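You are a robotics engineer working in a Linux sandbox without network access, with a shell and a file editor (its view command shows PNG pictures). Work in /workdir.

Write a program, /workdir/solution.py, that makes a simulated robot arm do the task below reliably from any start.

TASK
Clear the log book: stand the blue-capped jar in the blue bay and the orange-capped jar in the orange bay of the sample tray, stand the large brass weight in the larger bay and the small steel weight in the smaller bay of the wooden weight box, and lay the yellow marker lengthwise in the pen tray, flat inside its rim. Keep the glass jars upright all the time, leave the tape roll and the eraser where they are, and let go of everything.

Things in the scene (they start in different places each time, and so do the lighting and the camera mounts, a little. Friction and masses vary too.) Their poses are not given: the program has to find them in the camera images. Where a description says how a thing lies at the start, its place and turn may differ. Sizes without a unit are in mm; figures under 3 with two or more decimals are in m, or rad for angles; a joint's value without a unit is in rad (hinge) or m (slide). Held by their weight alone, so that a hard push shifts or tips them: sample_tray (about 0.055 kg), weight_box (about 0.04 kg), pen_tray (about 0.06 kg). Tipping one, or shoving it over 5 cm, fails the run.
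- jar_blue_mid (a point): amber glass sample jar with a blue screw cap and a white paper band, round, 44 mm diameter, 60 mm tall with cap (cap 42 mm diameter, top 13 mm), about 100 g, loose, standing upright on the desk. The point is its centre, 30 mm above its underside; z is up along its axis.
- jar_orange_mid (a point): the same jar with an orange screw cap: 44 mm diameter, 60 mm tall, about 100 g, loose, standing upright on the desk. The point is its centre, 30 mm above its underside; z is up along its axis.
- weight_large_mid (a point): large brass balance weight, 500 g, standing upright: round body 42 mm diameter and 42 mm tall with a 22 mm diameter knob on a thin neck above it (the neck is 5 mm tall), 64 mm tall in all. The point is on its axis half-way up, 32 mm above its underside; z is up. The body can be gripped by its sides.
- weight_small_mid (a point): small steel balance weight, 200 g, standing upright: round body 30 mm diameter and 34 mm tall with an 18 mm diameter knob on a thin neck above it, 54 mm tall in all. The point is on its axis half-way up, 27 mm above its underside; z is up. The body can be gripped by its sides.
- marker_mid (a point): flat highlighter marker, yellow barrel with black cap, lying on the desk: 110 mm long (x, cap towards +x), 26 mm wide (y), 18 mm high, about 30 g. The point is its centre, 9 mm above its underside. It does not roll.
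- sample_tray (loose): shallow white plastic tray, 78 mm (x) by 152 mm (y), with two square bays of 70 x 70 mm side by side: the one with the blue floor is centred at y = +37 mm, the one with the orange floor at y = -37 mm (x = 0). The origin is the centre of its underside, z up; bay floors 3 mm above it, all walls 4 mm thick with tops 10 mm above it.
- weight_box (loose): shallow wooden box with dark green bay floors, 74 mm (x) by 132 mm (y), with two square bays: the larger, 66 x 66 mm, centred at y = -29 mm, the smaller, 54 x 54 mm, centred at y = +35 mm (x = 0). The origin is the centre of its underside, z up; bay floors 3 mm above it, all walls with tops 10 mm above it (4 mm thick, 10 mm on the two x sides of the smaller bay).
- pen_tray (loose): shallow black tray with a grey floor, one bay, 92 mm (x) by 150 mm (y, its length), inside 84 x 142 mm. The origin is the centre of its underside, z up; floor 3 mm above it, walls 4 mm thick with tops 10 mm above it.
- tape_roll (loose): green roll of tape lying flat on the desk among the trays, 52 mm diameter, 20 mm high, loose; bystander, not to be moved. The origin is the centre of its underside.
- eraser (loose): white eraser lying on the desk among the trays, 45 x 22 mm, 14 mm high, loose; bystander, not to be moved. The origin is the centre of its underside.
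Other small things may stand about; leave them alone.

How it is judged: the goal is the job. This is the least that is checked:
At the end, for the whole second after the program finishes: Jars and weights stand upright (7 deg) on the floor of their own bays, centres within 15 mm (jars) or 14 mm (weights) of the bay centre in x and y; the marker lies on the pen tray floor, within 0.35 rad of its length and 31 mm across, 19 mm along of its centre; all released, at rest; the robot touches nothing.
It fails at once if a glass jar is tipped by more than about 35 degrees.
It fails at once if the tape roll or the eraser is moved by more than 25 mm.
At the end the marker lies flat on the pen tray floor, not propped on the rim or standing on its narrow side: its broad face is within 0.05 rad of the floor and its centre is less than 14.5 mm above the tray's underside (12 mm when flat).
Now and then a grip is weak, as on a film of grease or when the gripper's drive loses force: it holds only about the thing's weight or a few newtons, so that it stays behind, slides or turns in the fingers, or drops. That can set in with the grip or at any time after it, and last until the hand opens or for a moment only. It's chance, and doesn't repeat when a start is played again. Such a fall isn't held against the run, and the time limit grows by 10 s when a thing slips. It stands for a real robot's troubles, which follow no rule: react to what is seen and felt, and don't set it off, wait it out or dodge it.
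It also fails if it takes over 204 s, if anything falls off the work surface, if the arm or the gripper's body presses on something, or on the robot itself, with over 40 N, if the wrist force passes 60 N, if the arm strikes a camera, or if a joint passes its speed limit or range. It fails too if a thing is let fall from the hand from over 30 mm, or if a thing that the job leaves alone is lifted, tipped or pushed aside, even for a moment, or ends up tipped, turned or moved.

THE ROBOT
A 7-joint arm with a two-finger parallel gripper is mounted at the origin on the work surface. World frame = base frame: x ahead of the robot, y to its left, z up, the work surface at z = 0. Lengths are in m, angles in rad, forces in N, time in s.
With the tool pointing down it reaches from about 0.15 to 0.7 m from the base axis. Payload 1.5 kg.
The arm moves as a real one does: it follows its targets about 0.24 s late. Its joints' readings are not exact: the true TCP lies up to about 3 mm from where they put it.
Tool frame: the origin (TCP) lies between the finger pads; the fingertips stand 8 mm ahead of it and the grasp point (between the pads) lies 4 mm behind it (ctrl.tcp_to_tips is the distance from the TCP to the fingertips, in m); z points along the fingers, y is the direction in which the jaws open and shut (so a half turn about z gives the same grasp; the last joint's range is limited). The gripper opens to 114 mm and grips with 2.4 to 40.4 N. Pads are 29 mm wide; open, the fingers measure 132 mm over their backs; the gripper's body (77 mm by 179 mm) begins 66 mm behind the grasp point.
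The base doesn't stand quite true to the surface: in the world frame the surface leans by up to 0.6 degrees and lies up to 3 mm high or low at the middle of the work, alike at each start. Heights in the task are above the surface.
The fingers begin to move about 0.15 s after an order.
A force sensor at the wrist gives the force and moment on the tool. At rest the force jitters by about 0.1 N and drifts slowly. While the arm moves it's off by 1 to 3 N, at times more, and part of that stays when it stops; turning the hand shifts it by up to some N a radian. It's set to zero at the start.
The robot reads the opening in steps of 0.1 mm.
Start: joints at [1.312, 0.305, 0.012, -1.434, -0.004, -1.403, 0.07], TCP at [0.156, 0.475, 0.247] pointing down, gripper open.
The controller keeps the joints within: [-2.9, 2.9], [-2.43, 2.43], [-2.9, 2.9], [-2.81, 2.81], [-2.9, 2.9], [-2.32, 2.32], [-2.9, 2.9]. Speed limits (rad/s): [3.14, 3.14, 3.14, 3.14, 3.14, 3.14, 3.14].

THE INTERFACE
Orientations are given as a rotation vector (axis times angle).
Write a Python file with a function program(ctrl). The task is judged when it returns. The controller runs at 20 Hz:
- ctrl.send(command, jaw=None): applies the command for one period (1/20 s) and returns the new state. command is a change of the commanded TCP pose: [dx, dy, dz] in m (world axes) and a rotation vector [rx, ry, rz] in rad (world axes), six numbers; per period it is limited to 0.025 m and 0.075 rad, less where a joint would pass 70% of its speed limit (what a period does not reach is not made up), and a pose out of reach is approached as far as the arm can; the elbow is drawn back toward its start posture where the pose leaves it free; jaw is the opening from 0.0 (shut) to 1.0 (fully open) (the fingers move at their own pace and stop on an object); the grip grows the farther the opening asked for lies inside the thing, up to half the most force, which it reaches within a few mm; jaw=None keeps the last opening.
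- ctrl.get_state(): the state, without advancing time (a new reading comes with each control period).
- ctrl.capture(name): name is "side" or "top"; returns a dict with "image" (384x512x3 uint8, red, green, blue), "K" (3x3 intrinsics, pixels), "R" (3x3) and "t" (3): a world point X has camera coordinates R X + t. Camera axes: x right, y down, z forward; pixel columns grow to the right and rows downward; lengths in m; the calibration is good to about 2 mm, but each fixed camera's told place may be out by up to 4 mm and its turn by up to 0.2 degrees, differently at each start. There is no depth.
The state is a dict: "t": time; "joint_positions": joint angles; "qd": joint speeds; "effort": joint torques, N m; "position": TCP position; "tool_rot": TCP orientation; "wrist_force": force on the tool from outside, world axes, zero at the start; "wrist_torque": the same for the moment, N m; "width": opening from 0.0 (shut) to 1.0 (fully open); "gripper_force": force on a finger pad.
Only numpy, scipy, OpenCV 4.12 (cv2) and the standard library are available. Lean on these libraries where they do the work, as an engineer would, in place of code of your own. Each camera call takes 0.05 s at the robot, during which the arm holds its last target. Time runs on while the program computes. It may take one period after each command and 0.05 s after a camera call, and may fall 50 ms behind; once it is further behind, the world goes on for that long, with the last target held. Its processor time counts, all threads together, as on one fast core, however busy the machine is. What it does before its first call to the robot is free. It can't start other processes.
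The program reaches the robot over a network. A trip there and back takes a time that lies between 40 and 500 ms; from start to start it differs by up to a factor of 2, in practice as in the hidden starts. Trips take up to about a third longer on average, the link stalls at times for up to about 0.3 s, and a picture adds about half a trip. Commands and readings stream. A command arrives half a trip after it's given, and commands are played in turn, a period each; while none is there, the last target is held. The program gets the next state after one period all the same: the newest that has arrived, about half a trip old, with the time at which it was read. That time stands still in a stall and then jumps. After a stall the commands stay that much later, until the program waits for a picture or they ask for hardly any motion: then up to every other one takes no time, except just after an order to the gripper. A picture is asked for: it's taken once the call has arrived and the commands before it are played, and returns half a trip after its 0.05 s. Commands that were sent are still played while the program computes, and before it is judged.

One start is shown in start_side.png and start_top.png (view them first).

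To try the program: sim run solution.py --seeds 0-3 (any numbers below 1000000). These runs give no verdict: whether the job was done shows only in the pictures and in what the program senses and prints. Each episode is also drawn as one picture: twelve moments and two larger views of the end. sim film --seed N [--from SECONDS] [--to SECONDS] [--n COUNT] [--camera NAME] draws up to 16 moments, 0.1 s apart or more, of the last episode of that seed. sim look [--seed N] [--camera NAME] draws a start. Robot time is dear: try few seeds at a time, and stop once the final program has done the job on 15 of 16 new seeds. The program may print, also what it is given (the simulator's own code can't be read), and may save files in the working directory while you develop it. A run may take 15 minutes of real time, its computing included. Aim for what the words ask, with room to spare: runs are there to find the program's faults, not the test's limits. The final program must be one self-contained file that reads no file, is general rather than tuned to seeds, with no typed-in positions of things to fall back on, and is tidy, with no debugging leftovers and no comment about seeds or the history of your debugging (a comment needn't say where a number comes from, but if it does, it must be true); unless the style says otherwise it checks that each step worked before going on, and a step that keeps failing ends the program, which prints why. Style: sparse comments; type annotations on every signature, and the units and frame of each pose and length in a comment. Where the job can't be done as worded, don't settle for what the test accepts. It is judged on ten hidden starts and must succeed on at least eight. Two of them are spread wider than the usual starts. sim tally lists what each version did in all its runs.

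View /workdir/start_side.png

View /workdir/start_top.png

```bash
cd /workdir; ls -la; sim --help; sim run --help; sim look --help; sim film --help; python3 -V; nproc
```

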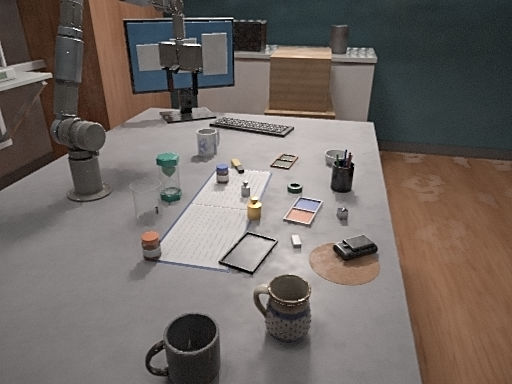

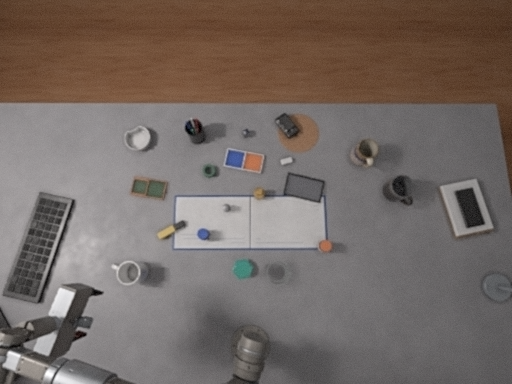

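```text
total 552
drwxr-xr-x  3 agent agent   4096 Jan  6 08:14 .
drwxr-xr-x 23 root  root    4096 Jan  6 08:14 ..
drwxr-xr-x  2 agent agent   4096 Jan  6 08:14 pics
-rw-r--r--  1 agent agent 285573 Jan  1  1970 start_side.png
-rw-r--r--  1 agent agent 264220 Jan  1  1970 start_top.png
usage: sim [-h] {run,look,film,tally} ...

positional arguments:
  {run,look,film,tally}

options:
  -h, --help            show this help message and exit
usage: sim run [-h] [--seeds SEEDS] [--film] program

positional arguments:
  program

options:
  -h, --help     show this help message and exit
  --seeds SEEDS
  --film
usage: sim look [-h] [--seed SEED] [--camera CAMERA]

options:
  -h, --help       show this help message and exit
  --seed SEED
  --camera CAMERA
usage: sim film [-h] [--seed SEED] [--from START] [--to STOP] [--n N]
                [--camera CAMERA]

options:
  -h, --help       show this help message and exit
  --seed SEED
  --from START
  --to STOP
  --n N
  --camera CAMERA
Python 3.13.15
4
```

```bash
cd /workdir; mkdir -p data; cat > grab.py <<'E'
import numpy as np, pickle, time, os
def program(ctrl):
    s=ctrl.get_state(); print(s); print([a for a in dir(ctrl) if not a.startswith('_')], ctrl.tcp_to_tips)
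    d={}
    for n in ('top','side'):
        d[n]=[ctrl.capture(n) for _ in range(4)]
        c=d[n][0]; print(n,c.keys(),c['K'],c['R'],c['t'],-c['R'].T@c['t'], ctrl.get_state()['t'])
    k=len(os.listdir('data'))
    pickle.dump(d,open(f'data/g{k}_{os.getpid()}.pkl','wb'))
E
sim run grab.py --seeds 0; ls data pics; sim look --seed 1; sim tally
```

```text
seed 0: ran (3.98 s)
  peaks (forces smoothed over 0.04 s; joint_speed as a share of its limit): {'wrist_N': 0.07, 'joint_speed': 0.0}
  printed:
    {'t': 0.0, 'joint_positions': array([ 1.31304101e+00,  3.04905804e-01,  1.45692384e-02, -1.43876366e+00,
           -2.80316855e-04, -1.40190284e+00,  6.85746288e-02]), 'qd': array([-1.49923862e-03, -8.70794335e-04, -1.19312039e-03,  7.00863426e-04,
           -7.92647494e-04,  6.19618767e-03,  7.15198111e-05]), 'effort': array([-5.63069894e-02, -2.00090667e+01, -5.16166784e-01,  8.28846487e+00,
           -4.20217402e-01, -2.53941659e-01,  7.12132342e-03]), 'position': array([0.15261289, 0.47459079, 0.2445188 ]), 'tool_rot': array([-2.53945745, -1.84848494,  0.00888699]), 'wrist_force': array([0., 0., 0.]), 'wrist_torque': array([-0.00444422, -0.00287469, -0.00668481]), 'gripper_force': 0.0, 'width': 1.0000262605042016}
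    ['Unreachable', 'capture', 'get_state', 'send', 'tcp_to_tips'] 0.008
    top dict_keys(['image', 'K', 'R', 't']) [[319.27145625   0.         255.25858517]
     [  0.         319.27145625 196.69744841]
     [  0.           0.           1.        ]] [[-0.02359026 -0.99970333 -0.00606174]
     [-0.97841621  0.02433222 -0.20520641]
     [ 0.20529303  0.00109003 -0.97869995]] [3.91769182e-04 5.56012347e-01 1.13849781e+00] [ 0.31029507 -0.01437835  1.22834742] 1.2583
    side dict_keys(['image', 'K', 'R', 't']) [[387.39021609   0.         256.80860372]
     [  0.         387.39021609 193.32766376]
     [  0.           0.           1.        ]] [[ 0.98027504  0.19720813  0.01303053]
     [ 0.09530289 -0.41390939 -0.90531562]
     [-0.17314214  0.88870016 -0.42453955]] [-0.54846971 -0.01150042  1.26739108] [ 0.758186   -1.0229281   0.53479298] 2.5833
1 run
data:
g0_874.pkl

pics:
picture: /workdir/pics/look_1.png
version 1, grab.py: 1 runs, on seeds 0; peak wrist force 0 N, highest fall 0 mm, largest shift of a thing to be left alone 0 mm
The program as it stands hasn't run.
```

```bash
cd /workdir; for s in 2 3 4 5 6 7; do sim look --seed $s --camera top; done; ls pics; python3 -c "
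import cv2,pickle,glob,numpy as np
print(cv2.imread('pics/look_1.png').shape)
d=pickle.load(open(glob.glob('data/g0*')[0],'rb'))
t=np.mean([c['image'] for c in d['top']],0); print(np.std([c['image'] for c in d['top']],0).mean())
s=np.mean([c['image'] for c in d['side']],0)
cv2.imwrite('t.png',cv2.resize(t[100:300,110:380,::-1],None,fx=5,fy=5,interpolation=cv2.INTER_CUBIC))
cv2.imwrite('s.png',cv2.resize(s[120:300,110:380,::-1],None,fx=5,fy=5,interpolation=cv2.INTER_CUBIC))
"
```

View /workdir/pics/look_1.png

View /workdir/t.png

View /workdir/s.png

```text
picture: /workdir/pics/look_2.png
picture: /workdir/pics/look_3.png
picture: /workdir/pics/look_4.png
picture: /workdir/pics/look_5.png
picture: /workdir/pics/look_6.png
picture: /workdir/pics/look_7.png
look_1.png
look_2.png
look_3.png
look_4.png
look_5.png
look_6.png
look_7.png
(384, 512, 3)
2.0467911154801937
[ WARN:0@0.038] global loadsave.cpp:1063 imwrite_ Unsupported depth image for selected encoder is fallbacked to CV_8U.
```

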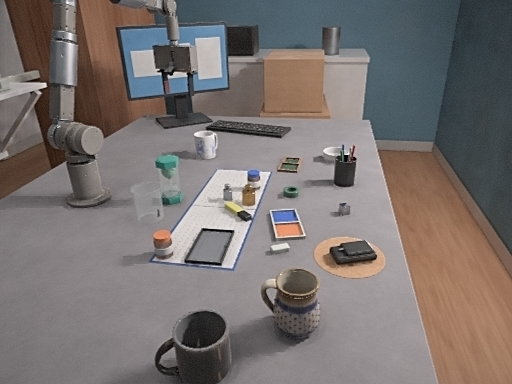

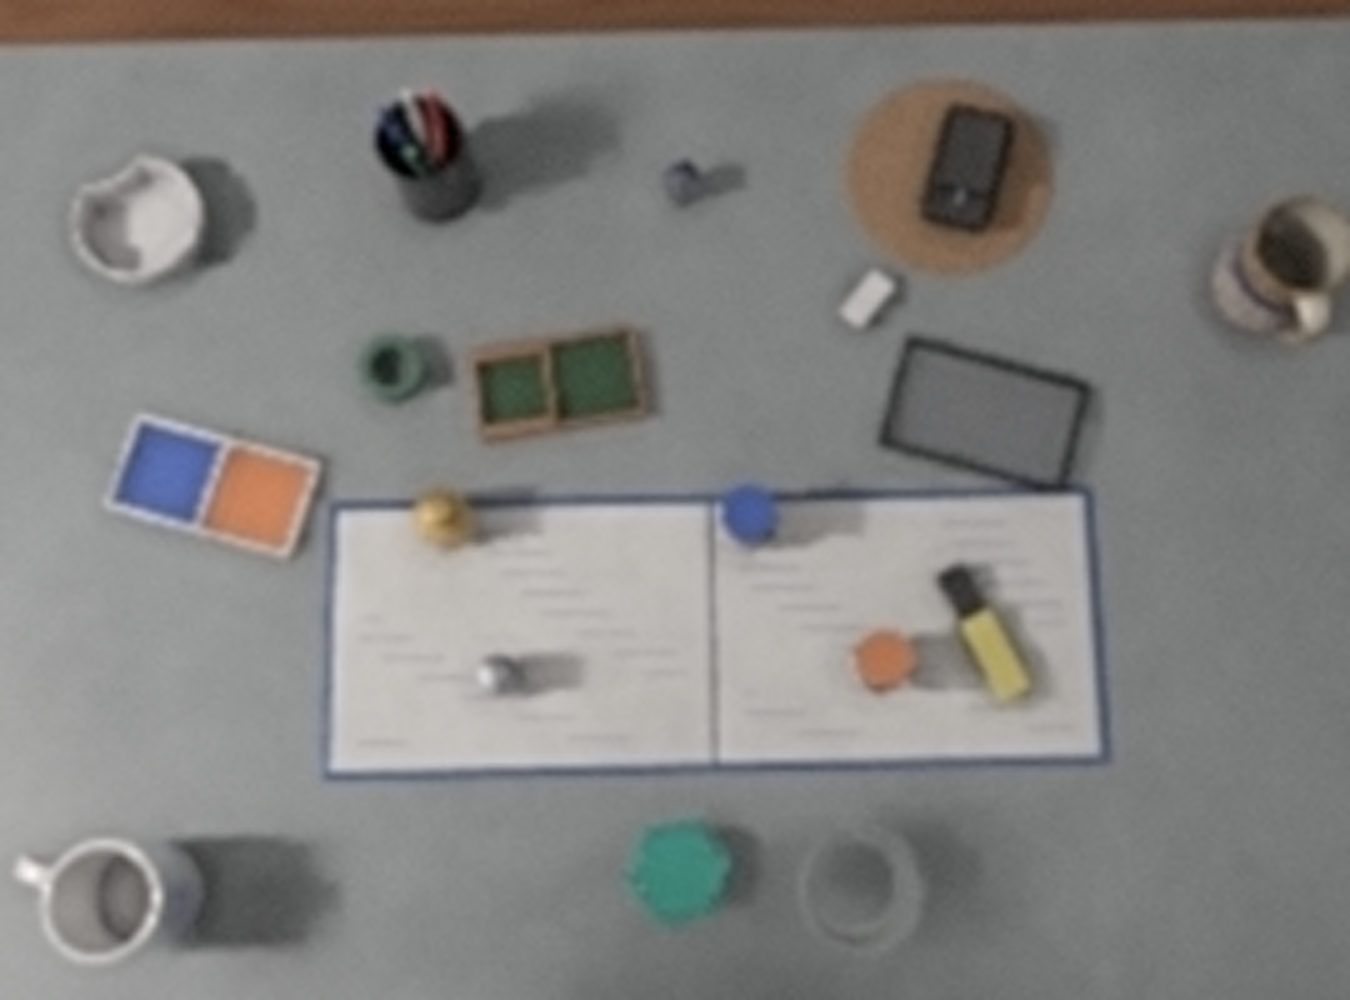

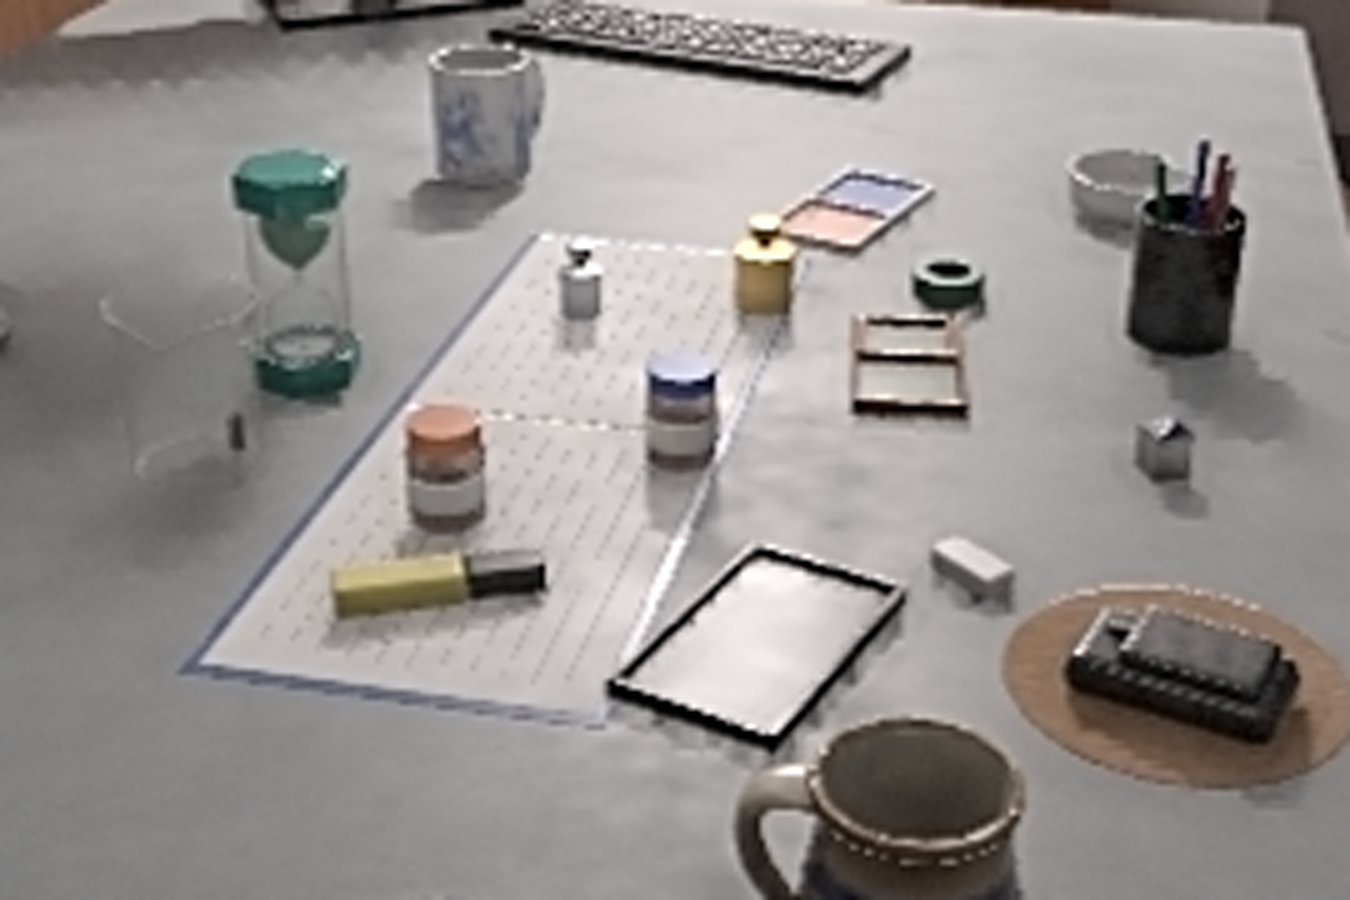

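```bash
cd /workdir; python3 -c "
import cv2,numpy as np
ims=[cv2.resize(cv2.imread(f'pics/look_{s}.png')[90:310,100:390],None,fx=2.5,fy=2.5,interpolation=cv2.INTER_CUBIC) for s in range(2,8)]
cv2.imwrite('m.png',np.vstack([np.hstack(ims[i:i+2]) for i in (0,2,4)]))
"
```

View /workdir/m.png

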